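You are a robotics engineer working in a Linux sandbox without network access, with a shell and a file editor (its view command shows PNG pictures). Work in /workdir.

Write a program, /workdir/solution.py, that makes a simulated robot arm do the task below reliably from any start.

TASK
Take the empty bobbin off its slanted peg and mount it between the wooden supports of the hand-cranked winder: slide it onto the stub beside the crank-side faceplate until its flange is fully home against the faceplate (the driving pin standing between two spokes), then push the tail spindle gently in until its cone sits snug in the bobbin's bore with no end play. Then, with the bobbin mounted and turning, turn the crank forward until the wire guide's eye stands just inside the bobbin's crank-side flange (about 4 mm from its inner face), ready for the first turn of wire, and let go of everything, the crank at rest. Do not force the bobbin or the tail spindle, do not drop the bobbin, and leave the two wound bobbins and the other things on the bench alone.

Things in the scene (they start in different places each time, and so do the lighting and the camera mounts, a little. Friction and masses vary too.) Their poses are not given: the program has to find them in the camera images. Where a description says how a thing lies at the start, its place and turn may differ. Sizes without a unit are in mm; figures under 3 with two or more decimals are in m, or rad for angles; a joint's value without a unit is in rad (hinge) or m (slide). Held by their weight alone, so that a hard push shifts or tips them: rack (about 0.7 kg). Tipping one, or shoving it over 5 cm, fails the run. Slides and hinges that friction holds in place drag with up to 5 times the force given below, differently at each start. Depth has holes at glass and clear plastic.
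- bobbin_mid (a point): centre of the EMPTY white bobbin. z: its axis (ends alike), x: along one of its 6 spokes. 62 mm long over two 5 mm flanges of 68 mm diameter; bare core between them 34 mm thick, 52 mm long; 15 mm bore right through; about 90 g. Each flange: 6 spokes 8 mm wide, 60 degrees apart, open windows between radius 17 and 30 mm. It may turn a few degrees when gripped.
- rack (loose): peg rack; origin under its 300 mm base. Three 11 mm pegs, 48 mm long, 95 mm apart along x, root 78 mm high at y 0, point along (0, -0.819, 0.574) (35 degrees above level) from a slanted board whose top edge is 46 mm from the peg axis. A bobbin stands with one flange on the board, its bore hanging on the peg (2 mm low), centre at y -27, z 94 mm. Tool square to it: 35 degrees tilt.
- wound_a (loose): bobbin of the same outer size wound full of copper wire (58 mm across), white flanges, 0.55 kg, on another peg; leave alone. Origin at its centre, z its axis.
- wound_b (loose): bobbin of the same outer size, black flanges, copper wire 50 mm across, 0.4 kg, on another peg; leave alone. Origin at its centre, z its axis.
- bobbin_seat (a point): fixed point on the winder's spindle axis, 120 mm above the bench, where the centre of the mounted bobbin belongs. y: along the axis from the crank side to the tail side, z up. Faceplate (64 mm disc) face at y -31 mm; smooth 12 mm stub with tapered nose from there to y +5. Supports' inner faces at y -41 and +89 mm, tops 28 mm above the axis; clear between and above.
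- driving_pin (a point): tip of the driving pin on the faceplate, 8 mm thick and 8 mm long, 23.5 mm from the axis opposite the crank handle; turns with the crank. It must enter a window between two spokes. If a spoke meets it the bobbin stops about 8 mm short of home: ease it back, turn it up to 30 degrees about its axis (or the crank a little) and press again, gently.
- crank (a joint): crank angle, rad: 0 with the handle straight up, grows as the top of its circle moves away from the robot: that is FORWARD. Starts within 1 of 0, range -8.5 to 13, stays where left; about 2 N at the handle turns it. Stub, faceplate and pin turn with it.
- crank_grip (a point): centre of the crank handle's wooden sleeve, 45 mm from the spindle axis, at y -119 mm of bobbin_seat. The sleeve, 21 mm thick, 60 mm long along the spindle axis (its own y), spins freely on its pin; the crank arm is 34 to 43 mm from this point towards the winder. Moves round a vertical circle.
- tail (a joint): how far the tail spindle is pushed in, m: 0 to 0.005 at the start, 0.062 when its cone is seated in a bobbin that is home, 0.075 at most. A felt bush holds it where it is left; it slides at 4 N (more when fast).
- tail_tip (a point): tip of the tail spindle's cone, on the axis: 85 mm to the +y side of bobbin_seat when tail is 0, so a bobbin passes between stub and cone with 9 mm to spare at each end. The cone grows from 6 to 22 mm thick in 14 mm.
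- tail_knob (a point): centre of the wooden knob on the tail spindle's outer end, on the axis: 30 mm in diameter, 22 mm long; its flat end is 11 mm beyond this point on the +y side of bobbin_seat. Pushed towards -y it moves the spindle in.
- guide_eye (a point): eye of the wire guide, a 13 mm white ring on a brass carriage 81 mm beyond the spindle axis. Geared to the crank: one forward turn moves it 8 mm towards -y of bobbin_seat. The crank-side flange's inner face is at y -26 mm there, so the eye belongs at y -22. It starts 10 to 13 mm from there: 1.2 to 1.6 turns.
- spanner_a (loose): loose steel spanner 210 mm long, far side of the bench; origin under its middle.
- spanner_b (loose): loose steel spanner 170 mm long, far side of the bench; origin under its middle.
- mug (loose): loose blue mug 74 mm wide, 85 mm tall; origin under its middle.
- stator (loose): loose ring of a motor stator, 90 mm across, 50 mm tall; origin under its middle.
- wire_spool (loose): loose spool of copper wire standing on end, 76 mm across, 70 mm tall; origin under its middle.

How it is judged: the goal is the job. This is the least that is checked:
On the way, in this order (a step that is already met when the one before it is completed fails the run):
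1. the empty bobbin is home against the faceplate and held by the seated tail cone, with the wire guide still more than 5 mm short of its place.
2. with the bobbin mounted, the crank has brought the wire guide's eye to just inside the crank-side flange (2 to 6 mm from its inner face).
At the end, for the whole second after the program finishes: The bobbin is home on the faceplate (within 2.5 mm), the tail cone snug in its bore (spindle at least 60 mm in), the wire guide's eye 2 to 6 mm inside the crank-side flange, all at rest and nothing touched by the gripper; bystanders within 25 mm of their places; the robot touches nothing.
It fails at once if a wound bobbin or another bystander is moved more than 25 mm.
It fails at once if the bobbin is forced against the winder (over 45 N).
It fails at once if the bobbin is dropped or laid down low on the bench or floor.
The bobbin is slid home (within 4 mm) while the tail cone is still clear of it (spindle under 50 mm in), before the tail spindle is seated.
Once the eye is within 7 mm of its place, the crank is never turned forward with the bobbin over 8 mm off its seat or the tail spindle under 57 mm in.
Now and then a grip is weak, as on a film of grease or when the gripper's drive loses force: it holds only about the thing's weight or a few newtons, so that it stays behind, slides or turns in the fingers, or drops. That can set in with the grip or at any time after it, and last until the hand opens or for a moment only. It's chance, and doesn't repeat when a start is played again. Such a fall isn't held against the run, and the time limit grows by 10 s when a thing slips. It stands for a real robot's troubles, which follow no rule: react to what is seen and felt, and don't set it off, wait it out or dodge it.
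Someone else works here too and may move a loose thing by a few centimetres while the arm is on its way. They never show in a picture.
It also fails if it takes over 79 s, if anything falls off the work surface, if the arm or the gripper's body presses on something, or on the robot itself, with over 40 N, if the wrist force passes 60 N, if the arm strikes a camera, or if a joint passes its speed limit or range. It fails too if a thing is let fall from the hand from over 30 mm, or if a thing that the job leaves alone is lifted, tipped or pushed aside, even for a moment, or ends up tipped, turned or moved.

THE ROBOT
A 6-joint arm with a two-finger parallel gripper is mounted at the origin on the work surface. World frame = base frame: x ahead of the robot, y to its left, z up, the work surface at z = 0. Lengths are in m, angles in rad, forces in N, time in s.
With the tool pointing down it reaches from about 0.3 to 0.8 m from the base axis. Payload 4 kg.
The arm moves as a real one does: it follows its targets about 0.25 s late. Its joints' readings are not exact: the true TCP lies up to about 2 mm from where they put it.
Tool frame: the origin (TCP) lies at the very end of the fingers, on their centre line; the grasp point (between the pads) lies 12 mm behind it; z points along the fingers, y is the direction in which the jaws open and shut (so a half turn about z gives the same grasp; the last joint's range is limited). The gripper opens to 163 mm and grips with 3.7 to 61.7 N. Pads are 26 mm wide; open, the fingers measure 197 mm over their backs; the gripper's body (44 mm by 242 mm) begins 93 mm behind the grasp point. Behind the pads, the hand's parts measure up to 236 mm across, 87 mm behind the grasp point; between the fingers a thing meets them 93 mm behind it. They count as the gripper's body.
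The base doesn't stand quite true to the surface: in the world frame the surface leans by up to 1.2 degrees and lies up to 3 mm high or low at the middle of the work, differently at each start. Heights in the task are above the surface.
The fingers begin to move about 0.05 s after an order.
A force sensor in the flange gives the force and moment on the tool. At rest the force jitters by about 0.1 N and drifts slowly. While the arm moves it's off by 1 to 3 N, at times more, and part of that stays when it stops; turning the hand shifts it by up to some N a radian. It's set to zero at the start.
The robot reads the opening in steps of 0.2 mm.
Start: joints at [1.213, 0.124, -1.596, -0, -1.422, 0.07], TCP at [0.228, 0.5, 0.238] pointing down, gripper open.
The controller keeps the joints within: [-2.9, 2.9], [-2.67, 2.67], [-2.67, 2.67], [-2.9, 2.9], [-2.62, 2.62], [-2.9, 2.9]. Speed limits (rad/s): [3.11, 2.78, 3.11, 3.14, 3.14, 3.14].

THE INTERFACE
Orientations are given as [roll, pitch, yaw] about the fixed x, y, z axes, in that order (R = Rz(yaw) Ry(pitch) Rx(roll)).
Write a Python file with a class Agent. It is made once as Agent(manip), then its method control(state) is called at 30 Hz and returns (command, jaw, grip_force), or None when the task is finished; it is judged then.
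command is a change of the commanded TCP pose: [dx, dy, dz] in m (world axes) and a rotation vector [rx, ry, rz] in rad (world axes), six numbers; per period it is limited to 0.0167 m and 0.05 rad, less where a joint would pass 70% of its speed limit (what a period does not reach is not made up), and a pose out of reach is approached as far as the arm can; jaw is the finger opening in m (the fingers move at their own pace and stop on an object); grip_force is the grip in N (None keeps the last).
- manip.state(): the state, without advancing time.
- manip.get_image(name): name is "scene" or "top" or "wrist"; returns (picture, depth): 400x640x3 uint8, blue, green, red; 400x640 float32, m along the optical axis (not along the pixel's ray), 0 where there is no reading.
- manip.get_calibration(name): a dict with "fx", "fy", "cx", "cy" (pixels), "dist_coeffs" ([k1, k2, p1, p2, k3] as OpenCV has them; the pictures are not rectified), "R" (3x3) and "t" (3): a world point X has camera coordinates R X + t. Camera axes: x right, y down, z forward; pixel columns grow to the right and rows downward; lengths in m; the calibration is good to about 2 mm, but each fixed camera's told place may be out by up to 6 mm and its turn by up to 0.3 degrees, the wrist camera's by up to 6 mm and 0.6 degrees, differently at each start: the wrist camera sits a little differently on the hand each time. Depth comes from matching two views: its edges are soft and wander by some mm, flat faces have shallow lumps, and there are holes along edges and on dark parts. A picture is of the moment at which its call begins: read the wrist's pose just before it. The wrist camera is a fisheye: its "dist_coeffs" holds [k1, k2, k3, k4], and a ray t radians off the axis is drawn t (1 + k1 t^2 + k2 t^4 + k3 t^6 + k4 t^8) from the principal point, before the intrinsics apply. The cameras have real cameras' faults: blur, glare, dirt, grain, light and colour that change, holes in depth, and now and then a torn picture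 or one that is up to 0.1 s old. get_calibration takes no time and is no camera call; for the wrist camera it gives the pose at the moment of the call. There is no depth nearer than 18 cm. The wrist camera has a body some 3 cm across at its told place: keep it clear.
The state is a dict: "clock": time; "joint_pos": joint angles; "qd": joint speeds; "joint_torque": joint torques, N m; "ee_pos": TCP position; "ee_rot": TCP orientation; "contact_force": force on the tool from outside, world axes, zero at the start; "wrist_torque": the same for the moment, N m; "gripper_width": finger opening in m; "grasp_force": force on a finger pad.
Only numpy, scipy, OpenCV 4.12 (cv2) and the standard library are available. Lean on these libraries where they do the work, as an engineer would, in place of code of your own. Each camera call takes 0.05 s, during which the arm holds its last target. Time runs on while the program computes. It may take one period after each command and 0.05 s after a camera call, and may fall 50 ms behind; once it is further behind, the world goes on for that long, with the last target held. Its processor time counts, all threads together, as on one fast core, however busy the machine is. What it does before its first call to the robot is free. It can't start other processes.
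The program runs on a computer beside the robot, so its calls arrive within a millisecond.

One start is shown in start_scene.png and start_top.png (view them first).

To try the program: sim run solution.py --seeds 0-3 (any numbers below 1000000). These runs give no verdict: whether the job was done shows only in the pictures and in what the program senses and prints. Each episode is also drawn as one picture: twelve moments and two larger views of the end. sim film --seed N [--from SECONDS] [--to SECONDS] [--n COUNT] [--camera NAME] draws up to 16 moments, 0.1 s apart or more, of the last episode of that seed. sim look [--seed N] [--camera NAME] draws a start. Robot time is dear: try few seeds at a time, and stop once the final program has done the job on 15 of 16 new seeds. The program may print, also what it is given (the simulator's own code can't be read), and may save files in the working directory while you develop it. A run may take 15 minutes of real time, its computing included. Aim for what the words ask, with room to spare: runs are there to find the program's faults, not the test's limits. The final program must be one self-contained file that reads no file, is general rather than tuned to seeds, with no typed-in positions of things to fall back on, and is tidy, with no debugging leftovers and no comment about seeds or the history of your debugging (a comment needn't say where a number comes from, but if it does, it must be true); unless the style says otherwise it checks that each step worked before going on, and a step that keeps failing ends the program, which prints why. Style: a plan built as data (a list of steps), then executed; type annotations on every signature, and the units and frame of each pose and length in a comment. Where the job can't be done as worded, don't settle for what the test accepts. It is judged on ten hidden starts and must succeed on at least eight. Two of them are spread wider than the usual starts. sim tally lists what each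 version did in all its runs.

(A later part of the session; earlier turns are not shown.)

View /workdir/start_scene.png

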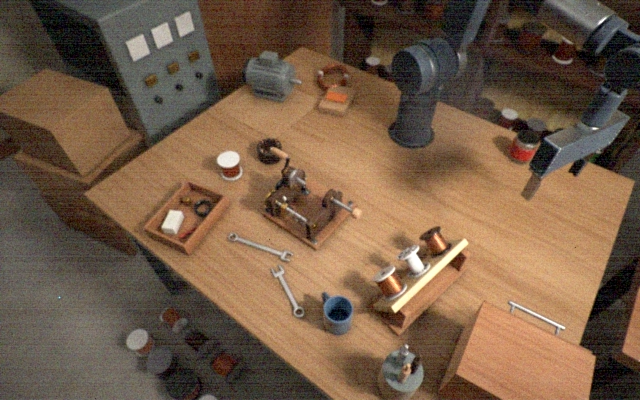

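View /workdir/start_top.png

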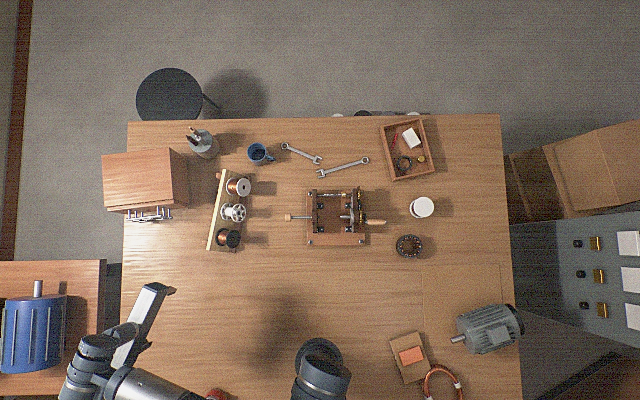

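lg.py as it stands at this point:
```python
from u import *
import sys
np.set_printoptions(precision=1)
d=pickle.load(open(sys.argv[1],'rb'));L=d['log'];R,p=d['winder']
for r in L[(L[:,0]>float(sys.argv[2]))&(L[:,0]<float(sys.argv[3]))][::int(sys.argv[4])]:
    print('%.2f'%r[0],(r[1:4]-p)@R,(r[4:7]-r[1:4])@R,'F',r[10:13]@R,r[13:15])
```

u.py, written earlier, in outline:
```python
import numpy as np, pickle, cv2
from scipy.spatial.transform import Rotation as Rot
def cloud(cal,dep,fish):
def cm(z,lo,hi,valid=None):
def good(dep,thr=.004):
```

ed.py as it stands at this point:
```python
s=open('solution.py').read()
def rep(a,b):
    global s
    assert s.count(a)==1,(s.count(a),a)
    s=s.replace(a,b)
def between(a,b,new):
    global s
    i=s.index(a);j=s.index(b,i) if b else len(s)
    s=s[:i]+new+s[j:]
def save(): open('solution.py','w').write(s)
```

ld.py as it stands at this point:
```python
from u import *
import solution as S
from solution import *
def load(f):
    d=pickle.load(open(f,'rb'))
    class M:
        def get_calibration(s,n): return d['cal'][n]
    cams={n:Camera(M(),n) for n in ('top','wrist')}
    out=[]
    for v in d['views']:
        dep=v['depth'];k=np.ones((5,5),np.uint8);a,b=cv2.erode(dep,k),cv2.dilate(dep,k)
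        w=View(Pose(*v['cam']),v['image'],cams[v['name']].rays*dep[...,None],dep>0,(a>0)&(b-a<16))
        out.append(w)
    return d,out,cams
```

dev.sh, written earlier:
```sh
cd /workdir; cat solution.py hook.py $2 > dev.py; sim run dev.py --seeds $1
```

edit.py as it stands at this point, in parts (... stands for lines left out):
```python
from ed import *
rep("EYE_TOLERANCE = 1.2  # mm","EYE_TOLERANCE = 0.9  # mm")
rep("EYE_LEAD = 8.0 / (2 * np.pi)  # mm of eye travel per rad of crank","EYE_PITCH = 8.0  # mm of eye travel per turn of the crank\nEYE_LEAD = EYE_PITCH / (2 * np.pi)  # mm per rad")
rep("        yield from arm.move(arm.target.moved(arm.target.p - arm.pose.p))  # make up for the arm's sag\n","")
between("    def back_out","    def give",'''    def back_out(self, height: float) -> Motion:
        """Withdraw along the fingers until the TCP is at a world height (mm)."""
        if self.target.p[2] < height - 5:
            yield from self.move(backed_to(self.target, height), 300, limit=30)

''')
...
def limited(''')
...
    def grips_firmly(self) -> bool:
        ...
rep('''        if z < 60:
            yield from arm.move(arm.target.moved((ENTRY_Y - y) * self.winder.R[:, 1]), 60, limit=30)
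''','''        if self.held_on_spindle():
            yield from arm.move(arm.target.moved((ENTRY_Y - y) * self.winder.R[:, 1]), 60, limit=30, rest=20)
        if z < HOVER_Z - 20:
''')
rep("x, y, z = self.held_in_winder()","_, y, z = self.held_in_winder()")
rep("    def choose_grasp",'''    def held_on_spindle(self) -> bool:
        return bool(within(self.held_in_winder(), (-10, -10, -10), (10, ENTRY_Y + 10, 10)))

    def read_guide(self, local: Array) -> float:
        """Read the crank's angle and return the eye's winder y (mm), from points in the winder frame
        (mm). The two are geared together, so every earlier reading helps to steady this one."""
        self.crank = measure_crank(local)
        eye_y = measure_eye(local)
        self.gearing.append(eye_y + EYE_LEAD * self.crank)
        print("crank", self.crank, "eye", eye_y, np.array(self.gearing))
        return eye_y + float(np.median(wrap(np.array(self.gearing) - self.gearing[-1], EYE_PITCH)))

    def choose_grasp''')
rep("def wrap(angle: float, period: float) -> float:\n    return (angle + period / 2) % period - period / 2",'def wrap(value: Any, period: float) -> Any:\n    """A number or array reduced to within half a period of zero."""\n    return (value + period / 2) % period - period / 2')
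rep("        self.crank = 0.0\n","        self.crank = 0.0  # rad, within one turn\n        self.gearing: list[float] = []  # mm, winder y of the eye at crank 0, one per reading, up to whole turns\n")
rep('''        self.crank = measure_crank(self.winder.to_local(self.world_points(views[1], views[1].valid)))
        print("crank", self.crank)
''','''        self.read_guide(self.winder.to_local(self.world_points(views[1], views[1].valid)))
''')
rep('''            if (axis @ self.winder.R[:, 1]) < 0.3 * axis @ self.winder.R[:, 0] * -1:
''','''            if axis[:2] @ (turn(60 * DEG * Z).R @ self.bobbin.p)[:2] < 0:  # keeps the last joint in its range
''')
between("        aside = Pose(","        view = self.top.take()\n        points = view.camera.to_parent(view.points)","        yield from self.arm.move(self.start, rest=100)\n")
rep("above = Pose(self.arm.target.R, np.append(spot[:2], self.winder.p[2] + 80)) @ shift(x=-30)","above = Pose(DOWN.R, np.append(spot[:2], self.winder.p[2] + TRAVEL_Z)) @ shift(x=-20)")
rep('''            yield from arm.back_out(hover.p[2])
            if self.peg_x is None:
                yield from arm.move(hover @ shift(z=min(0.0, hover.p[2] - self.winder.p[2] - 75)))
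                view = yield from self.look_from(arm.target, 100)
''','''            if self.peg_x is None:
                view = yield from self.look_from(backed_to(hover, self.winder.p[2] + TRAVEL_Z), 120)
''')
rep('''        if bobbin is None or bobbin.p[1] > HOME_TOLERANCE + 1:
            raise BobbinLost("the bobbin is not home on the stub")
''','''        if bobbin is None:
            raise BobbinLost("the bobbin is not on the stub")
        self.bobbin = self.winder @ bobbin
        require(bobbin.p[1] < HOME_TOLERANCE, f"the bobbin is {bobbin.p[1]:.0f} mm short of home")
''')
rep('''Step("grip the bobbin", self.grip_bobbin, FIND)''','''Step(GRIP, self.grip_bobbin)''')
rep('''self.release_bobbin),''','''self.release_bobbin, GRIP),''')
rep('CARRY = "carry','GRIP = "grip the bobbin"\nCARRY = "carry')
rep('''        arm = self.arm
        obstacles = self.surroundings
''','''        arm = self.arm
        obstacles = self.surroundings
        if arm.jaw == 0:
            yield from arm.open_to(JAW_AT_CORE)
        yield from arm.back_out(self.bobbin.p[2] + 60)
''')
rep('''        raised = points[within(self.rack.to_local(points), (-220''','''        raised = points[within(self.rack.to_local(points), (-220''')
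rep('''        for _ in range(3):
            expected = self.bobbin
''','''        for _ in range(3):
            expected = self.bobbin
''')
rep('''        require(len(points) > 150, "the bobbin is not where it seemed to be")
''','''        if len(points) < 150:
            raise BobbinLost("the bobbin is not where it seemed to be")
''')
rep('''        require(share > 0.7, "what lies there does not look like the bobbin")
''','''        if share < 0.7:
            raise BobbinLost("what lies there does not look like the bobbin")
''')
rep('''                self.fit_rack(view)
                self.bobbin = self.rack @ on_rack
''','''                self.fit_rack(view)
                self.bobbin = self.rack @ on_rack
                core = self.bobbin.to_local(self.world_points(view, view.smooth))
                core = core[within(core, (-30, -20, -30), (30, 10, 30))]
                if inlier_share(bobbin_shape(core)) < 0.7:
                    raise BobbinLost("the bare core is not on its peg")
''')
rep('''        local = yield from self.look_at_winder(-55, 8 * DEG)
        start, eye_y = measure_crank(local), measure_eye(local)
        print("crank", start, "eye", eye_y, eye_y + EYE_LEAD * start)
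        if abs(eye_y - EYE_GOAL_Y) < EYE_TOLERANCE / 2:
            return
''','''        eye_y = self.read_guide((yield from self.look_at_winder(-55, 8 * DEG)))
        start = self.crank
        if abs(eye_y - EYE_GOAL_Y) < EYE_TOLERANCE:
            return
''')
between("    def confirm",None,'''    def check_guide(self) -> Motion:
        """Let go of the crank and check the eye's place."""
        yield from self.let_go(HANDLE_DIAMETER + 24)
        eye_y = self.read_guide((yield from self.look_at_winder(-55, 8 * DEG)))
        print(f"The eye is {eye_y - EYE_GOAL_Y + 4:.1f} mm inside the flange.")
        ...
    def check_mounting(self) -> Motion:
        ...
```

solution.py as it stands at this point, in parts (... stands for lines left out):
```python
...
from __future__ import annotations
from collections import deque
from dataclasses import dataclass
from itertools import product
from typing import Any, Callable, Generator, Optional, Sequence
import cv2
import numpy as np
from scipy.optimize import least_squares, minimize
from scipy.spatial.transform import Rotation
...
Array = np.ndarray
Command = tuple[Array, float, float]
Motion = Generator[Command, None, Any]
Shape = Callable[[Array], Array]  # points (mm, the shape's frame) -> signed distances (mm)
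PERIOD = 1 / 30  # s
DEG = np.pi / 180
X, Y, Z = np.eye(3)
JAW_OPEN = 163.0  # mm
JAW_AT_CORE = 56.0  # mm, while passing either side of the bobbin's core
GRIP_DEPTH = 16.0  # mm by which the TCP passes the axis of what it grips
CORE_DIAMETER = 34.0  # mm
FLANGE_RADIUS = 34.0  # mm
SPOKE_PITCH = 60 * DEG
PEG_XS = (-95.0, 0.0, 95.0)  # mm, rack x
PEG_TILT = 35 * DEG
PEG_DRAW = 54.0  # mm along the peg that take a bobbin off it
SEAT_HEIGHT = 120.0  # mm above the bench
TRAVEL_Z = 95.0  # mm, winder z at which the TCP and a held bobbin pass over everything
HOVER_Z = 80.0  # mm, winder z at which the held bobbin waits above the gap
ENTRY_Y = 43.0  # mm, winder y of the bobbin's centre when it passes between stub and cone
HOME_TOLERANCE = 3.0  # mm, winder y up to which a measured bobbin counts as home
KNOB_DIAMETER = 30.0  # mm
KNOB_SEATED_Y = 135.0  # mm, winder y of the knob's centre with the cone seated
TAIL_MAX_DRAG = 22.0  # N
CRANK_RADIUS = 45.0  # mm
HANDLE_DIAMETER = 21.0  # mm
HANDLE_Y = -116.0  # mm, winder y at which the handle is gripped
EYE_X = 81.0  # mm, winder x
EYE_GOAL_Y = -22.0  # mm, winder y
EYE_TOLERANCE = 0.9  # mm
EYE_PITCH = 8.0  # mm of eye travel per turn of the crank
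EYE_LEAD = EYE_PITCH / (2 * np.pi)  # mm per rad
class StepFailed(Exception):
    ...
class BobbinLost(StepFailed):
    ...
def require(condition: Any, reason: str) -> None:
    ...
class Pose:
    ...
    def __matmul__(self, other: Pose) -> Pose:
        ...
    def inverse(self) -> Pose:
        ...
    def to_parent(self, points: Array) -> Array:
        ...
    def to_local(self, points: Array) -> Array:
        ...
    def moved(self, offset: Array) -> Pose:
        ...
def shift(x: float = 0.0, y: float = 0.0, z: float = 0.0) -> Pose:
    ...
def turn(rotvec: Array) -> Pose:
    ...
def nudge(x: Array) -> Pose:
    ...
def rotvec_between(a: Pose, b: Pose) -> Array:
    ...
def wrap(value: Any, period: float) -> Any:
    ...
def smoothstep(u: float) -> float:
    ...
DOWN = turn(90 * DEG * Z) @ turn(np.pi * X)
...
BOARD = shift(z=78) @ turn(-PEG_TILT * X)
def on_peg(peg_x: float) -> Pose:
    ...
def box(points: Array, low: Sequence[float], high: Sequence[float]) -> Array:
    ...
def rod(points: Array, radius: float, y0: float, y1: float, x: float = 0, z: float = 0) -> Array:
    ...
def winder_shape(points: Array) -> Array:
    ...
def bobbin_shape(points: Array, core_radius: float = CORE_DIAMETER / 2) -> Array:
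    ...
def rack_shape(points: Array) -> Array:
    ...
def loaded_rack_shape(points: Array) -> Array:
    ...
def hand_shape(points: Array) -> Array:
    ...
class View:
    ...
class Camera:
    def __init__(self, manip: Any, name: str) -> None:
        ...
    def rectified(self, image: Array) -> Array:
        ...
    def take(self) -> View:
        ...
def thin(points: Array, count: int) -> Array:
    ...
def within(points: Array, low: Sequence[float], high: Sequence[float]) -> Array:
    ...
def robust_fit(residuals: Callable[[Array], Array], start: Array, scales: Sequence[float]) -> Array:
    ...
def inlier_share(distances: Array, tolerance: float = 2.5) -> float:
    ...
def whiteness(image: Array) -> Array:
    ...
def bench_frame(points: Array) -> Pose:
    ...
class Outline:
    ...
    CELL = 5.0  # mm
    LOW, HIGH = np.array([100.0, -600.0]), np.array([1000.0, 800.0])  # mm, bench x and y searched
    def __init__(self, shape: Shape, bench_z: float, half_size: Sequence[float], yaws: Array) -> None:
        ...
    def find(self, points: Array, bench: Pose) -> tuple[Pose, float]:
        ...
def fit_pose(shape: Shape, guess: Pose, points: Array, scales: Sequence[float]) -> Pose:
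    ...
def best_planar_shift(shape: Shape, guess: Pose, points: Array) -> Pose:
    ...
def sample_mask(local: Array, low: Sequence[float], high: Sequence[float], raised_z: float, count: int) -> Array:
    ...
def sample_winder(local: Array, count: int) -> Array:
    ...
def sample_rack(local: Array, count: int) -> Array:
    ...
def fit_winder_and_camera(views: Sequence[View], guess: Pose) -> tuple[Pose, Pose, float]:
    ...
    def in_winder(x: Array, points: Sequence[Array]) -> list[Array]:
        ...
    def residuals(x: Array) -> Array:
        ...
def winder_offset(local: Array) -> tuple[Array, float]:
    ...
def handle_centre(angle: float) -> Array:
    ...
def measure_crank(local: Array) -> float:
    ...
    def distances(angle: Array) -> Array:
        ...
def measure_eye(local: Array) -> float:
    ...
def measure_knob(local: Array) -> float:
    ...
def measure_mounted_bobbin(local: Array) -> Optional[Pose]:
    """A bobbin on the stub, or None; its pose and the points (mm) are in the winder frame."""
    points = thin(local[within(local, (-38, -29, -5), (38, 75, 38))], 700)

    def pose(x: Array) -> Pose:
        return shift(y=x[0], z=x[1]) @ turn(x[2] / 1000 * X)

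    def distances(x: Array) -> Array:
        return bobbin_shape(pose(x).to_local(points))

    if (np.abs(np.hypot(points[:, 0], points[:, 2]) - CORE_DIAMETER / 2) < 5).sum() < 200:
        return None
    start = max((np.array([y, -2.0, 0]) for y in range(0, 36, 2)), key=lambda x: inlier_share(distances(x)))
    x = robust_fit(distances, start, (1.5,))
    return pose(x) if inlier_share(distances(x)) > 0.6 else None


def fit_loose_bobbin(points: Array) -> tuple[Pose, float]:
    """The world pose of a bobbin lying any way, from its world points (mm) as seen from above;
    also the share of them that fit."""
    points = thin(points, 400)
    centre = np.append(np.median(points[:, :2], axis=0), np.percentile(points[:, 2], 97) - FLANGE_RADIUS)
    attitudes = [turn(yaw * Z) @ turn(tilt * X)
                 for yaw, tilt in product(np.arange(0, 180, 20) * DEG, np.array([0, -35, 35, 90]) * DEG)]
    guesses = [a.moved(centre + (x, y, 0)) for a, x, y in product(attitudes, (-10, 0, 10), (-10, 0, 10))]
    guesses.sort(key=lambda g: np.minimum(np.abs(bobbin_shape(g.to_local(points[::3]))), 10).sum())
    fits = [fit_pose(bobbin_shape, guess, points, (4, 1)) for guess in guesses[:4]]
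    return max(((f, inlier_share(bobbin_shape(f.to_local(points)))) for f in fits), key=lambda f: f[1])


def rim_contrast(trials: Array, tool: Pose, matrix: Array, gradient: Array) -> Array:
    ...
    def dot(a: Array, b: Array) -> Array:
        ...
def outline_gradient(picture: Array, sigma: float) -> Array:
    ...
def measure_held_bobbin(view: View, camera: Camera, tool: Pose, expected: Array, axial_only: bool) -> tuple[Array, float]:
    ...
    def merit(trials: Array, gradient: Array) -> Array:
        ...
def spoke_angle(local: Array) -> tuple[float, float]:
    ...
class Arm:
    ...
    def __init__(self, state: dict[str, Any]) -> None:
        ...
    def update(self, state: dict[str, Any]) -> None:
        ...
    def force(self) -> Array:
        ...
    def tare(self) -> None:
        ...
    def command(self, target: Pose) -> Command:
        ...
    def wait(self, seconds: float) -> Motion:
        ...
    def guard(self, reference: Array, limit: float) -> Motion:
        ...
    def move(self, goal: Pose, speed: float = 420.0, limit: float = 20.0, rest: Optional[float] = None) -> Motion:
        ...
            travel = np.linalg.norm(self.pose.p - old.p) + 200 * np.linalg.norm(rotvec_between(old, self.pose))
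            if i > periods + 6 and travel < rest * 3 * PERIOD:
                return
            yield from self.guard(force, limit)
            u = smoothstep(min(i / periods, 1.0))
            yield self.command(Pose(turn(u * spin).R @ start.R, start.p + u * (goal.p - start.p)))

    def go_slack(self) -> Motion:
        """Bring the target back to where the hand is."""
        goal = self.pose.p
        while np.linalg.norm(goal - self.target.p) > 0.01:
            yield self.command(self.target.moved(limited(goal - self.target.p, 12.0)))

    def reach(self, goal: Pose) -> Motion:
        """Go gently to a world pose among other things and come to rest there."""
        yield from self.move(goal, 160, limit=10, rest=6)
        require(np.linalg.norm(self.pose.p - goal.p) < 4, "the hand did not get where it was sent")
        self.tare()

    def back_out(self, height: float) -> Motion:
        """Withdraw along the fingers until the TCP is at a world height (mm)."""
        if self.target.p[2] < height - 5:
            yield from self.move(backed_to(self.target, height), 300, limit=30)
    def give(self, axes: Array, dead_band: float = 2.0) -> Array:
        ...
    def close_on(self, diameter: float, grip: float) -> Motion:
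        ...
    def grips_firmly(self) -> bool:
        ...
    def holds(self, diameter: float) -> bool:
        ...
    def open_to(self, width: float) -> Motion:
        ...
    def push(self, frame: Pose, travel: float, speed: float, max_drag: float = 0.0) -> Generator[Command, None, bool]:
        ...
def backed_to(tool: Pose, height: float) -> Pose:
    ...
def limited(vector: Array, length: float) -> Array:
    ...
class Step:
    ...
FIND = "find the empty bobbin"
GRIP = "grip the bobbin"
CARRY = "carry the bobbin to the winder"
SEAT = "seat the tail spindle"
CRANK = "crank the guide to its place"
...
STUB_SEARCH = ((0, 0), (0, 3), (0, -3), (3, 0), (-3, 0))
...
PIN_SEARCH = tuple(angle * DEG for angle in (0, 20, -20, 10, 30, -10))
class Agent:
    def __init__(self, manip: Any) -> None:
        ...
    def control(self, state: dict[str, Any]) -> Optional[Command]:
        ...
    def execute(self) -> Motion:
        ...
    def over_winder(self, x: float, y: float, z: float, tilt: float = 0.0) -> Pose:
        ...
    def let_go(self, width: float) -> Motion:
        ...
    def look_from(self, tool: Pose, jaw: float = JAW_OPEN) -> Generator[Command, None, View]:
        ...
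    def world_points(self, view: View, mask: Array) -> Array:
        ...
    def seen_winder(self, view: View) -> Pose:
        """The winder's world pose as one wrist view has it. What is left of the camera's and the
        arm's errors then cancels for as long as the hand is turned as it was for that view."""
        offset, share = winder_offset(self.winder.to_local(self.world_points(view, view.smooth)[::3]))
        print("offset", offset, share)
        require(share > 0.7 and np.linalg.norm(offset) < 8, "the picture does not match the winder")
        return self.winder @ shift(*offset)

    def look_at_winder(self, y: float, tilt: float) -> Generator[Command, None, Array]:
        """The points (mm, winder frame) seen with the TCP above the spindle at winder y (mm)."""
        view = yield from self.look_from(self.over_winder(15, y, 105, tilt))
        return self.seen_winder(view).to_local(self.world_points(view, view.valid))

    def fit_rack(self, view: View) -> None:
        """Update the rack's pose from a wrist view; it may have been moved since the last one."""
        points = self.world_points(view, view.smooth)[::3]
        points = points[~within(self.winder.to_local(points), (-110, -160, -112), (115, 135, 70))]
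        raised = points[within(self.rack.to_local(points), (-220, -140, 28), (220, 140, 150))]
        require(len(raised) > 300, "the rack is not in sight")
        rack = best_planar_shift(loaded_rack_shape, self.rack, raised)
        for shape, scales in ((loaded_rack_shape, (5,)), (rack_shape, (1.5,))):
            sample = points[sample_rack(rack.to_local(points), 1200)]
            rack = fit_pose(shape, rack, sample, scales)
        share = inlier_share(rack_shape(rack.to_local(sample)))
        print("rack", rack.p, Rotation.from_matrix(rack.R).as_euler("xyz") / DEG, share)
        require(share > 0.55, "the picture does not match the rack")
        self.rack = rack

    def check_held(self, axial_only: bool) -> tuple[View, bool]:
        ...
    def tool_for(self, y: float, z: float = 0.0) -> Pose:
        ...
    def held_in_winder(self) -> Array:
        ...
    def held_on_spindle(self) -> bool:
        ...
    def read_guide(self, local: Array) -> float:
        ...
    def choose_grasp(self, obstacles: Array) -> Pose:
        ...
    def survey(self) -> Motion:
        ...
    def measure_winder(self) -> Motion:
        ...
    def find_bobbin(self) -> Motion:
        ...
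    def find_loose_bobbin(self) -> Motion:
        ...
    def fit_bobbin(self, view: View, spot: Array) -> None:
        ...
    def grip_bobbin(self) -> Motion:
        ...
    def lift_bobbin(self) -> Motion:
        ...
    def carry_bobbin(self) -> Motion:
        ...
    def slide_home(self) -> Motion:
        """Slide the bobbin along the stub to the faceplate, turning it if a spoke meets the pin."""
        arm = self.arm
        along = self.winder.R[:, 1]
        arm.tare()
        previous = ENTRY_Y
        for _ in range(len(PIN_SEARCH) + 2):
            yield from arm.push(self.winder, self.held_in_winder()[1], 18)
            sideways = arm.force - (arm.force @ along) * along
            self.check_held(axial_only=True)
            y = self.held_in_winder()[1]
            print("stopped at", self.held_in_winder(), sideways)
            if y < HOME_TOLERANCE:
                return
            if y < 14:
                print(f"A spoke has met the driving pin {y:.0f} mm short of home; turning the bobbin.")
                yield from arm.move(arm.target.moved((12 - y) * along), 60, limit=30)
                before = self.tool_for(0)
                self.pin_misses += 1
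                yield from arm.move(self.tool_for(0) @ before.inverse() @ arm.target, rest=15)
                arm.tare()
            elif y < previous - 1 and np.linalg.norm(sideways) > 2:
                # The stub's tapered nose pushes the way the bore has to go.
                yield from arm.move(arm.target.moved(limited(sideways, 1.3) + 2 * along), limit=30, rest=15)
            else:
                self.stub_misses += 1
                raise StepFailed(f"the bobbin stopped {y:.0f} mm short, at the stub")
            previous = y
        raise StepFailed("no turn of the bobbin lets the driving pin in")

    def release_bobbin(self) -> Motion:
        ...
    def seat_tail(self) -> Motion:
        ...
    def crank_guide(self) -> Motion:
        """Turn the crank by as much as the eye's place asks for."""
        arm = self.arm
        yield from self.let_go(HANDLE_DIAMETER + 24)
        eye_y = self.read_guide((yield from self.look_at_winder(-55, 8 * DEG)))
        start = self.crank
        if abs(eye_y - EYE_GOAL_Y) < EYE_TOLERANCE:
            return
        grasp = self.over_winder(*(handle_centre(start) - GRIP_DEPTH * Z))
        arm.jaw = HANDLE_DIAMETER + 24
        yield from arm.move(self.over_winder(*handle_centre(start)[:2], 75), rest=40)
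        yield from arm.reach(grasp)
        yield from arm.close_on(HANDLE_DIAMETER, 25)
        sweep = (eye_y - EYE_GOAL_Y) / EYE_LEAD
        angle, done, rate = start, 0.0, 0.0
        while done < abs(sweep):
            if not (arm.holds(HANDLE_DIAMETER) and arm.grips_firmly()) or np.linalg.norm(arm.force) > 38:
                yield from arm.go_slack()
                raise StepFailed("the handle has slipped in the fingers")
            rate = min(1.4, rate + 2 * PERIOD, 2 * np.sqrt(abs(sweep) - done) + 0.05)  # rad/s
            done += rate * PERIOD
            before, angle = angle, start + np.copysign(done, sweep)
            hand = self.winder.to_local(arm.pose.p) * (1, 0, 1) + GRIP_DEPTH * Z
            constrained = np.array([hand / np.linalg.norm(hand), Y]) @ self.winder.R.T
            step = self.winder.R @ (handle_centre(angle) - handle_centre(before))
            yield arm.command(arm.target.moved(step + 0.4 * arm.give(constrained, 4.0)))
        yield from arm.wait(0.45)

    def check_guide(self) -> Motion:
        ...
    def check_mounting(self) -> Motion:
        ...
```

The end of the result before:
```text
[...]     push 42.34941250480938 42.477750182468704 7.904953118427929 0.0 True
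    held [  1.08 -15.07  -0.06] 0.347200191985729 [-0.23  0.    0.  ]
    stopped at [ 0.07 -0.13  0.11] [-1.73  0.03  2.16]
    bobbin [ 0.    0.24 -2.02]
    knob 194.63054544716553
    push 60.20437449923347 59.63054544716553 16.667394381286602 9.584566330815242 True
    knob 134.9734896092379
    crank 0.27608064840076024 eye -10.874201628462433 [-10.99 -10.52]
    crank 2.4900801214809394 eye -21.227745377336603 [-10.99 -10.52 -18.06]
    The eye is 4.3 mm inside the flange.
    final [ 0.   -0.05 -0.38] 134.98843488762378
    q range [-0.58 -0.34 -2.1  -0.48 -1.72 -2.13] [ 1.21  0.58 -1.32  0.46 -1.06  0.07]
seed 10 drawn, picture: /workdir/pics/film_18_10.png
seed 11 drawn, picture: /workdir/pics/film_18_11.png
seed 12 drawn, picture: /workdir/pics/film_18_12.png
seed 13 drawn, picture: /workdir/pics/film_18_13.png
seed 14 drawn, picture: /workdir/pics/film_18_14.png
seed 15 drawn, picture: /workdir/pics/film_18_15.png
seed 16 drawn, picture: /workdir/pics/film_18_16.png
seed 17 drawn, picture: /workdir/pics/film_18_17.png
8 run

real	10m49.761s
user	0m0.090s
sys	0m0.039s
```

```bash
cd /workdir; python3 lg.py data/r_583_7.pkl 21.3 24.5 2; python3 lg.py data/r_583_7.pkl 13.5 19 6 | awk '{print $1,$(NF-1),$NF}' | tr '\n' ';'; python3 - <<'E'
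from u import *
import glob
ims=[]
for f in sorted(glob.glob('data/r_*')):
    d=pickle.load(open(f,'rb'))
    V=[v for v in d['views'] if abs(v['width']-34)<3]
    for v in (V[:6] if '583' in f else V[:1] if '520' in f or '519' in f or '443' in f else V[:2]):
        im=v['image'][120:,160:480].copy();cv2.putText(im,f[7:-4]+' %.1f'%v['t'],(5,20),0,.6,(0,255,255),2);ims.append(im)
while len(ims)%6: ims.append(ims[0]*0)
cv2.imwrite('m.png',np.vstack([np.hstack(ims[i:i+6]) for i in range(0,len(ims),6)]))
E
```

View /workdir/m.png

```text
21.32 [ 4.7 10.9 -8.7] [-0.2 -5.3 -0.8] F [ 0.5  0.4 -0.5] [33.6 35. ]
21.38 [ 4.7  9.7 -8.7] [-0.2 -5.3 -0.8] F [ 0.3  0.4 -0.4] [33.6 35. ]
21.45 [ 4.7  8.5 -8.7] [-0.2 -4.6 -0.8] F [ 0.   0.2 -0.4] [33.6 35. ]
21.52 [ 4.7  7.3 -8.7] [-0.2 -4.  -0.8] F [ 0.2  0.2 -0.6] [33.6 35. ]
21.58 [ 4.7  6.3 -8.7] [-0.2 -3.5 -0.8] F [ 0.1 -0.1 -0.7] [33.6 35. ]
21.65 [ 4.7  5.4 -8.7] [-0.2 -3.1 -0.8] F [ 0.2 -0.1 -0.9] [33.6 35. ]
21.72 [ 4.7  4.6 -8.6] [-0.2 -2.9 -0.8] F [ 0.1 -0.  -0.6] [33.6 35. ]
21.78 [ 4.7  4.  -8.7] [-0.2 -2.8 -0.8] F [-0.   0.  -0.5] [33.6 35. ]
21.85 [ 4.7  3.4 -8.7] [-0.2 -2.8 -0.8] F [ 0.3  0.7 -0.4] [33.6 35. ]
21.92 [ 4.7  3.3 -8.6] [-0.2 -3.2 -0.8] F [-0.3  3.7  0.2] [33.6 35. ]
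21.98 [ 4.7  3.2 -8.6] [0. 0. 0.] F [-0.8  6.7  0.5] [33.6 35. ]
22.05 [ 4.7  3.1 -8.6] [ 0.   0.1 -0. ] F [-1.   9.3  0.9] [33.6 35. ]
22.12 [ 4.7  3.1 -8.5] [ 0.   0.1 -0.1] F [-1.2  9.8  0.4] [33.6 35. ]
22.18 [ 4.7  3.1 -8.5] [ 0.   0.1 -0.1] F [-1.   9.3 -0.2] [33.6 35. ]
22.30 [ 4.7  3.1 -8.5] [-0.   1.1 -0.1] F [-0.7  9.5 -0.1] [33.6 35. ]
22.37 [ 4.7  3.1 -8.5] [-0.   2.9 -0.1] F [-0.3  9.8  0.2] [33.6 35. ]
22.43 [ 4.7  3.2 -8.5] [-0.   3.9 -0.1] F [0.4 9.4 0.1] [33.6 35. ]
22.50 [ 4.7  3.5 -8.5] [-0.2  3.6 -0.1] F [ 0.9  4.7 -0.4] [33.6 35. ]
22.57 [ 4.7  3.7 -8.4] [-0.9  3.4 -0.5] F [ 0.1  0.3 -0.4] [33.6 35. ]
22.63 [ 3.   4.1 -8.8] [ 0.1  3.  -0.2] F [ 0.1 -0.2 -0.9] [33.6 35. ]
22.70 [ 2.6  4.2 -8.1] [-0.3  2.9 -1.2] F [10.1 -2.2 -9.5] [33.6 35. ]
22.77 [ 2.2  5.4 -7.9] [ 0.2 -0.4 -0. ] F [ 20.5  -6.6 -21.4] [33.6 35. ]
22.83 [ 2.   6.  -8.1] [0.4 0.1 0.2] F [ 14.1  -5.  -17.3] [33.6 35. ]
22.90 [ 3.2  6.5 -8.3] [-0.7  1.7  0.4] F [ 1.4 -1.2 -5.4] [33.6 35. ]
22.97 [ 3.6  6.6 -9.2] [0. 0. 0.] F [-3.6 -0.6 -2.3] [33.6 35. ]
23.03 [ 3.4  6.9 -9.9] [0.2 0.3 0.6] F [-2.7 -0.5 -0.2] [33.6 35. ]
23.10 [ 3.2  7.6 -9.6] [0.5 1.3 0.3] F [-0.2 -0.3 -0.6] [33.6 35. ]
23.17 [ 2.8  7.9 -8.8] [ 0.8  3.5 -0.4] F [ 0.  -0.4 -0.7] [33.6 35. ]
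23.23 [ 2.4  8.2 -8.4] [ 1.2  6.5 -0.8] F [-0.6 -1.1 -4. ] [33.6 35. ]
23.30 [ 2.3  8.4 -8.4] [ 1.3  9.9 -0.8] F [-0.9 -1.4 -5.3] [33.6 35. ]
23.37 [ 2.5  8.8 -8.5] [ 1.1 13.4 -0.7] F [-1.4 -1.7 -5. ] [33.6 35. ]
23.43 [ 2.7 10.8 -8.6] [ 1.  15.3 -0.6] F [-2.3 -2.3 -5. ] [33.6 35. ]
23.50 [ 2.8 14.1 -8.7] [ 0.8 15.6 -0.6] F [-3.2 -2.5 -4.1] [33.6 35. ]
23.57 [ 2.9 18.2 -8.7] [ 0.8 14.7 -0.5] F [-3.8 -2.5 -3.9] [33.6 35. ]
23.63 [ 3.  22.5 -8.7] [ 0.6 13.  -0.5] F [-4.1 -2.4 -3.9] [33.6 35. ]
23.70 [ 3.5 26.8 -8.3] [ 0.1 10.4 -0.9] F [-1.7 -1.8 -2.4] [33.6 35. ]
23.77 [ 4.2 30.6 -7.6] [-0.6  7.2 -1.6] F [ 1.1 -0.7 -0.1] [33.6 35. ]
23.83 [ 4.6 33.4 -7.2] [-1.   4.4 -2. ] F [ 0.8 -0.7  0.1] [33.6 35. ]
23.90 [ 4.5 35.5 -7.4] [-0.8  2.4 -1.8] F [ 0.4 -0.9  0.2] [33.6 35. ]
23.97 [ 4.2 36.7 -7.8] [-0.6  1.1 -1.4] F [ 0.2 -0.8 -0.1] [33.6 35. ]
24.03 [ 4.  37.4 -8.1] [-0.4  0.4 -0.4] F [ 0.6 -0.7 -0.2] [33.6 35. ]
24.10 [ 4.  37.8 -8.2] [-0.3  0.1  4.9] F [ 0.6 -0.7 -0.3] [33.6 35. ]
24.17 [ 4.  37.9 -8.2] [-0.3 -0.1 14. ] F [ 0.4 -0.7 -0.4] [33.6 35. ]
24.23 [ 3.9 38.  -7.8] [-0.3 -0.2 25.3] F [ 0.6 -0.6 -0.5] [33.6 35. ]
24.30 [ 2.9 37.9 -5.9] [ 0.8 -0.1 36.4] F [ 1.  -0.3 -0.9] [33.6 35. ]
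24.37 [ 2.5 37.9 -0.4] [ 1.2 -0.  44. ] F [ 1.2 -0.1 -1.2] [33.6 35. ]
24.43 [ 2.9 38.   8.8] [ 0.8 -0.1 46.5] F [ 1.1 -0.1 -0.9] [33.6 35. ]
13.53 8. ];13.73 35. ];13.93 35. ];14.13 35. ];14.33 35. ];14.53 35. ];14.73 35. ];14.93 35. ];15.13 35. ];15.38 35. ];15.58 35. ];15.78 35. ];15.98 35. ];16.18 35. ];16.38 [33.9 9.2];16.58 35. ];16.78 35. ];16.98 35. ];17.18 35. ];17.38 35. ];17.63 35. ];17.83 35. ];18.03 35. ];18.23 35. ];18.48 35. ];18.68 35. ];18.88 35. ];
```

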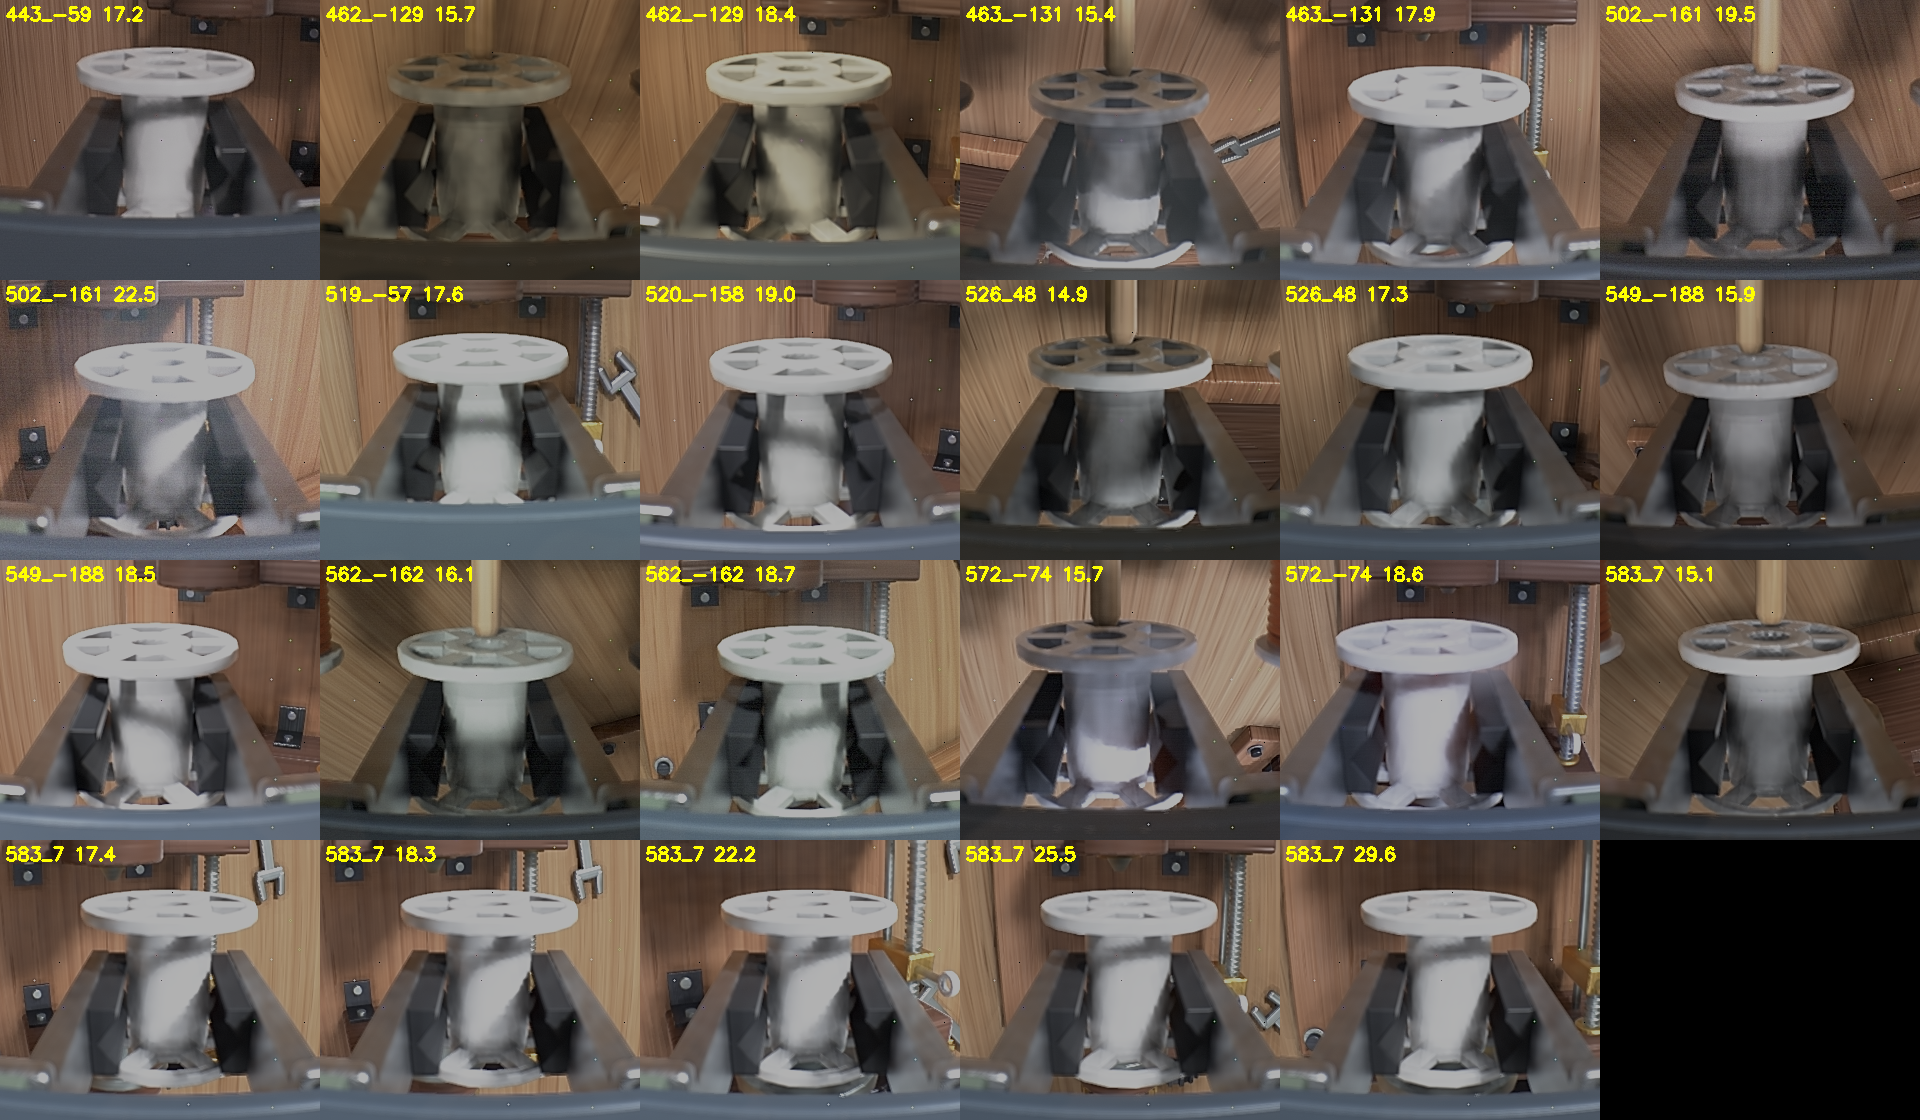

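```bash
cd /workdir; cat > edit.py <<'E'
from ed import *
between("    def go_slack","    def reach",'''    def go_slack(self) -> Motion:
        """Bring the target back to where the hand is."""
        goal = self.pose
        for _ in range(12):
            offset, spin = goal.p - self.target.p, rotvec_between(self.target, goal)
            if np.linalg.norm(offset) < 0.01 and np.linalg.norm(spin) < 0.02:
                return
            spin = limited(spin, 0.04) * (np.linalg.norm(spin) >= 0.02)
            yield self.command(Pose(turn(spin).R @ self.target.R, self.target.p + limited(offset, 12.0)))

''')
between('''                yield from arm.move(arm.target.moved((12 - y)''',"            elif y < previous",'''                self.pin_misses += 1
                yield from arm.move(arm.target.moved((ENTRY_Y - y) * along), 100, limit=30, rest=30)
                yield from arm.reach(self.tool_for(ENTRY_Y))
                y = ENTRY_Y
''')
between("    def read_guide","    def choose_grasp",'''    def read_guide(self) -> Generator[Command, None, float]:
        """Stand clear, read the crank's angle, and return the eye's winder y (mm)."""
        yield from self.let_go(HANDLE_DIAMETER + 24)
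        local = yield from self.look_at_winder(-55, 8 * DEG, pictures=3)
        self.crank = measure_crank(local)
        print("crank", self.crank, "eye", measure_eye(local), measure_eye(local) + EYE_LEAD * self.crank)
        return measure_eye(local)

''')
between("    def look_at_winder","    def fit_rack",'''    def look_at_winder(self, y: float, tilt: float, pictures: int = 1) -> Generator[Command, None, Array]:
        """The points (mm, winder frame) seen with the TCP above the spindle at winder y (mm)."""
        views = [(yield from self.look_from(self.over_winder(15, y, 105, tilt)))]
        for _ in range(pictures - 1):
            yield from self.arm.wait(PERIOD)
            views.append(self.wrist.take())
        return self.seen_winder(views[-1]).to_local(np.vstack([self.world_points(v, v.valid) for v in views]))

''')
rep('''        yield from self.let_go(HANDLE_DIAMETER + 24)
        eye_y = self.read_guide((yield from self.look_at_winder(-55, 8 * DEG)))
        start = self.crank''','''        eye_y = yield from self.read_guide()
        start = self.crank''')
rep('''        yield from self.let_go(HANDLE_DIAMETER + 24)
        eye_y = self.read_guide((yield from self.look_at_winder(-55, 8 * DEG)))
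''','''        eye_y = yield from self.read_guide()
''')
rep('''        self.read_guide(self.winder.to_local(self.world_points(views[1], views[1].valid)))
''','''        self.crank = measure_crank(self.winder.to_local(self.world_points(views[1], views[1].valid)))
''')
rep("        self.gearing: list[float] = []  # mm, winder y of the eye at crank 0, one per reading, up to whole turns\n","")
rep("EYE_PITCH = 8.0  # mm of eye travel per turn of the crank\nEYE_LEAD = EYE_PITCH / (2 * np.pi)  # mm per rad","EYE_LEAD = 8.0 / (2 * np.pi)  # mm of eye travel per rad of crank")
rep("EYE_TOLERANCE = 0.9","EYE_TOLERANCE = 1.0")
rep("sweep = (eye_y - EYE_GOAL_Y) / EYE_LEAD","sweep = 1.04 * (eye_y - EYE_GOAL_Y) / EYE_LEAD  # the eye is seen to travel a little less than geared")
rep('''def wrap(value: Any, period: float) -> Any:
    """A number or array reduced to within half a period of zero."""''','''def wrap(value: float, period: float) -> float:
    """A value reduced to within half a period of zero."""''')
between("    start = max((np.array([y, -2.0, 0])","def fit_loose",'''    trials = np.array(list(product(np.arange(-2, 36, 1.0), (-2, -0.5), (-50, 0))))
    x = robust_fit(distances, min(trials, key=lambda t: np.minimum(np.abs(distances(t)), 3).sum()), (1,))
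    return pose(x) if inlier_share(distances(x)) > 0.6 else None


''')
save()
E
python3 edit.py; cat > t9.py <<'E'
from ld import *
import glob
np.set_printoptions(precision=2)
for f in sorted(glob.glob('data/r_*')):
  d,V,cams=load(f);W=Pose(*d['winder']);M=Pose(*d['views'][-1]['mount']);r=[]
  for i,v in enumerate(V):
    if i<8 or d['views'][i]['width']<150:continue
    off,share=winder_offset(W.to_local((v.camera@M).to_parent(v.points[v.smooth]))[::3])
    C=(W@shift(*off)).inverse()@v.camera@M
    L=C.to_parent(v.points[v.valid]);b=measure_mounted_bobbin(L)
    rad=np.hypot(L[:,0],L[:,2]);k=(rad>29)&(rad<36)&(L[:,2]>5)&(L[:,1]>5)&(L[:,1]<80)
    r.append('%d: %.1f %.1f'%(C.p[1],b.p[1],np.median(L[k,1])-28.5))
  print(f,' | '.join(r))
E
OMP_NUM_THREADS=1 python3 t9.py
```

```text
data/r_443_-59.pkl 23: 0.1 1.0 | 45: -0.4 -0.0 | -16: 1.0 -0.7 | -19: 1.1 -0.4
data/r_462_-129.pkl 26: 0.3 1.1 | 47: -0.2 0.2 | -15: 1.1 -0.7 | -15: 1.0 -0.7 | 36: -0.2 0.1
data/r_463_-131.pkl 32: -0.1 0.9 | 53: -0.7 0.0 | -9: 0.4 -1.1 | -9: 0.3 -0.7 | 42: -0.5 0.3
data/r_502_-161.pkl 31: 0.1 1.4 | 52: -0.7 -0.2 | -9: 0.8 -0.7 | -10: 0.8 -0.6 | 42: -0.7 0.1
data/r_519_-57.pkl 25: -0.6 0.5 | 47: -0.2 0.3 | -14: 1.0 -0.6 | -18: 1.0 -0.7
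data/r_520_-158.pkl 28: -0.1 1.1 | 49: -0.7 -0.1 | -12: 0.8 -0.7 | -15: 1.2 -0.3 | -13: 0.9 -0.5 | -14: 1.0 -0.5 | -13: 1.1 -0.5 | -15: 1.1 -0.4
data/r_526_48.pkl 28: -0.5 0.7 | 49: -0.5 0.3 | -14: 0.6 -1.0 | -14: 0.5 -1.0 | 38: -0.3 0.2
data/r_549_-188.pkl 30: -0.3 1.1 | 52: -0.4 0.2 | -9: 0.5 -0.8 | -9: 0.9 -0.3 | 41: -0.4 0.3
data/r_562_-162.pkl 32: 0.5 1.4 | 53: -0.7 -0.0 | -7: 1.0 -0.6 | -8: 1.2 -0.3 | 42: -0.6 0.0 | -7: 1.3 -0.1 | -8: 1.3 -0.4 | -8: 1.2 -0.2 | -8: 1.1 -0.3 | 42: -0.0 0.1
data/r_572_-74.pkl 28: 0.2 0.6 | 49: -0.5 0.1 | -13: 0.8 -0.7 | -14: 0.9 -0.6 | 38: -0.2 0.2
data/r_583_7.pkl 30: -0.3 1.0 | 51: -0.6 0.1 | -11: 0.7 -0.8 | -11: 1.0 -0.6 | 41: -0.4 0.3
```

```bash
cd /workdir; cat > inj.py <<'E'

_B = Agent
class Agent(_B):
    def control(s, st):
        r = super().control(st)
        a = s.arm
        if r is None: return r
        if not hasattr(s,'_mode'): s._mode={549:0,562:1,526:2,463:0}.get(int(round(s.winder.p[0])),int(s.winder.p[0])%3); s._t0=None; s._h=None
        if s._t0 is None and a.holds(34) and a.pad_force>20:
            if s._h is None: s._h=a.pose.p.copy()
            z=s.held_in_winder()
            go=[np.linalg.norm(a.pose.p-s._h)>62, a.pose.p[2]>200 and np.linalg.norm(a.pose.p-s._h)>170, abs(z[1]-43)<5 and z[2]<30][s._mode]
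            if go: s._t0=a.clock; print('INJECT',s._mode,a.clock,a.pose.p)
        if s._t0 is not None and a.clock<s._t0+0.35 and a.jaw==0: return r[0],0.040,r[2]
        return r
E
mv data/r_* old/; time bash dev.sh 10-12 inj.py > o2.txt; grep -v "offset\|rack \[\|{-95" o2.txt
```

```text
seed 10: ran (24.92 s, 0.26 s of it while the program computed)
  peaks (forces smoothed over 0.04 s; joint_speed as a share of its limit): {'wrist_N': 2.11, 'joint_speed': 0.52}
  printed:
    survey [ 549.01 -188.37  121.9 ] 25.393657684326172 [492.47 212.52   5.65] 13.536325454711914
      0.0 s  done: survey the bench
    /workdir/data/r_549_-188.pkl
    winder [ 544.87 -186.98  121.21] [ 0.35  0.74 -0.94] [ 2.8  -3.74 -2.4 ] 0.958
      8.3 s  done: measure the winder
     10.3 s  done: find the empty bobbin
    grasp 1.133566229898231 0 81.91093993985426
    grasp 1.1324847608156572 0 19.344483495629056
     14.6 s  done: grip the bobbin
    held [  0.66 -14.98  -0.05] 0.30574540640056275 [0.67 0.   0.  ]
    INJECT 0 16.3417 [579.81 120.13 131.83]
     16.6 s  failed to lift the bobbin out: the jaws are at 40 mm
    blob 0.300641268491745 282 193
    loose [609.84 112.42  33.35] [ 0.02 -0.    1.  ] 0.99
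     23.6 s  done: find the empty bobbin
     23.6 s  failed to grip the bobbin: the bobbin stands on end, where its core cannot be gripped
     23.6 s  failed to grip the bobbin: the bobbin stands on end, where its core cannot be gripped
     23.6 s  failed to grip the bobbin: the bobbin stands on end, where its core cannot be gripped
     23.6 s  failed to grip the bobbin: the bobbin stands on end, where its core cannot be gripped
    Giving up: could not grip the bobbin: the bobbin stands on end, where its core cannot be gripped
    q range [-0.57 -0.3  -2.   -0.52 -1.71 -2.14] [ 1.21  0.71 -1.16  0.44 -1.18  0.07]
seed 11: ran (27.39 s, 0.29 s of it while the program computed)
  peaks (forces smoothed over 0.04 s; joint_speed as a share of its limit): {'wrist_N': 1.62, 'joint_speed': 0.6}
  printed:
    survey [ 561.94 -161.6   114.11] 22.355985641479492 [547.5 302.5  -9.4] 15.587087631225586
      0.0 s  done: survey the bench
    /workdir/data/r_562_-162.pkl
    winder [ 565.36 -157.71  118.66] [-0.36 -0.48 -7.59] [-1.45 -4.99 -0.69] 0.942
      8.2 s  done: measure the winder
     10.3 s  done: find the empty bobbin
    grasp -1.0411523139810466 0 76.304527534486
    grasp -1.068686605712774 0 19.750801719994165
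     14.7 s  done: grip the bobbin
    held [  1.72 -15.27  -0.04] 0.2575712215149449 [1.77 0.   0.  ]
     16.8 s  done: lift the bobbin out
    INJECT 1 17.3917 [525.12 142.52 206.66]
     18.7 s  failed to carry the bobbin to the winder: the jaws are at 0 mm
    blob 0.42833465337753296 323 219
    loose [525.65  -0.66  42.07] [-0.06 -0.43 -0.9 ] 0.935
     25.9 s  done: find the empty bobbin
     25.9 s  failed to grip the bobbin: the bobbin stands on end, where its core cannot be gripped
     25.9 s  failed to grip the bobbin: the bobbin stands on end, where its core cannot be gripped
     25.9 s  failed to grip the bobbin: the bobbin stands on end, where its core cannot be gripped
     25.9 s  failed to grip the bobbin: the bobbin stands on end, where its core cannot be gripped
    Giving up: could not grip the bobbin: the bobbin stands on end, where its core cannot be gripped
    q range [-0.54 -0.38 -2.11 -0.5  -2.02 -2.01] [ 1.21  1.02 -0.67  0.47 -1.04  0.07]
seed 12: ran (44.18 s, 0.3 s of it while the program computed)
  peaks (forces smoothed over 0.04 s; joint_speed as a share of its limit): {'wrist_N': 17.51, 'joint_speed': 0.62}
  printed:
    survey [525.81  48.28 115.1 ] 23.192039489746094 [542.47 362.52  -6.68] 14.633530616760254
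      0.0 s  done: survey the bench
    /workdir/data/r_526_48.pkl
    winder [521.73  44.25 120.22] [-0.54 -0.89 -5.09] [-0.98  0.06  5.56] 0.9586666666666667
      7.5 s  done: measure the winder
      9.2 s  done: find the empty bobbin
    grasp -0.8649718515808225 0 68.69337536284998
    grasp -0.9655163282639692 0 18.55423894647123
     13.7 s  done: grip the bobbin
    held [  0.47 -15.09  -0.06] 0.2041344664319365 [0.48 0.   0.  ]
     15.7 s  done: lift the bobbin out
    held [  1.09 -15.28   0.46] 0.3614633565351764 [ 0.63 -0.19  0.52]
    INJECT 2 18.0833 [520.06  86.96 132.72]
     18.6 s  done: carry the bobbin to the winder
    push 25.229622041366675 43.30417891927184 9.59591552341126 0.0 True
     20.6 s  failed to slide the bobbin home: the jaws are at 0 mm
    blob 0.1854848861694336 275 306
    loose [192.89 138.35  28.75] [ 0.16  0.99 -0.  ] 1.0
     27.1 s  done: find the empty bobbin
    grasp 0.0 0 160.102531189218
    loose [192.59 137.67  28.79] [ 0.16  0.99 -0.01] 1.0
    grasp 0.0 0 14.064526706574174
     30.2 s  failed to grip the bobbin: the hand did not get where it was sent
    grasp 0.0 0 160.25403062102336
    loose [192.62 137.73  29.03] [ 0.16  0.99 -0.01] 0.9975
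    grasp 0.0 0 14.505413802910049
     34.4 s  failed to grip the bobbin: the hand did not get where it was sent
    grasp 0.0 0 160.2613132351155
    loose [192.98 138.47  28.9 ] [-0.16 -0.99  0.01] 0.9975
    grasp 0.0 0 14.117202653164373
     38.6 s  failed to grip the bobbin: the hand did not get where it was sent
    grasp 0.0 0 159.90473871407335
    loose [192.32 138.18  28.94] [ 0.15  0.99 -0.02] 1.0
    grasp 0.0 0 14.168907648345563
     42.9 s  failed to grip the bobbin: the hand did not get where it was sent
    Giving up: could not grip the bobbin: the hand did not get where it was sent
    q range [-0.23 -0.86 -2.67 -0.41 -1.77 -1.77] [ 1.21  0.68 -1.21  0.49 -1.08  0.47]
seed 10 drawn, picture: /workdir/pics/film_21_10.png
seed 11 drawn, picture: /workdir/pics/film_21_11.png
seed 12 drawn, picture: /workdir/pics/film_21_12.png
3 run

real	2m28.725s
user	0m0.074s
sys	0m0.025s
```

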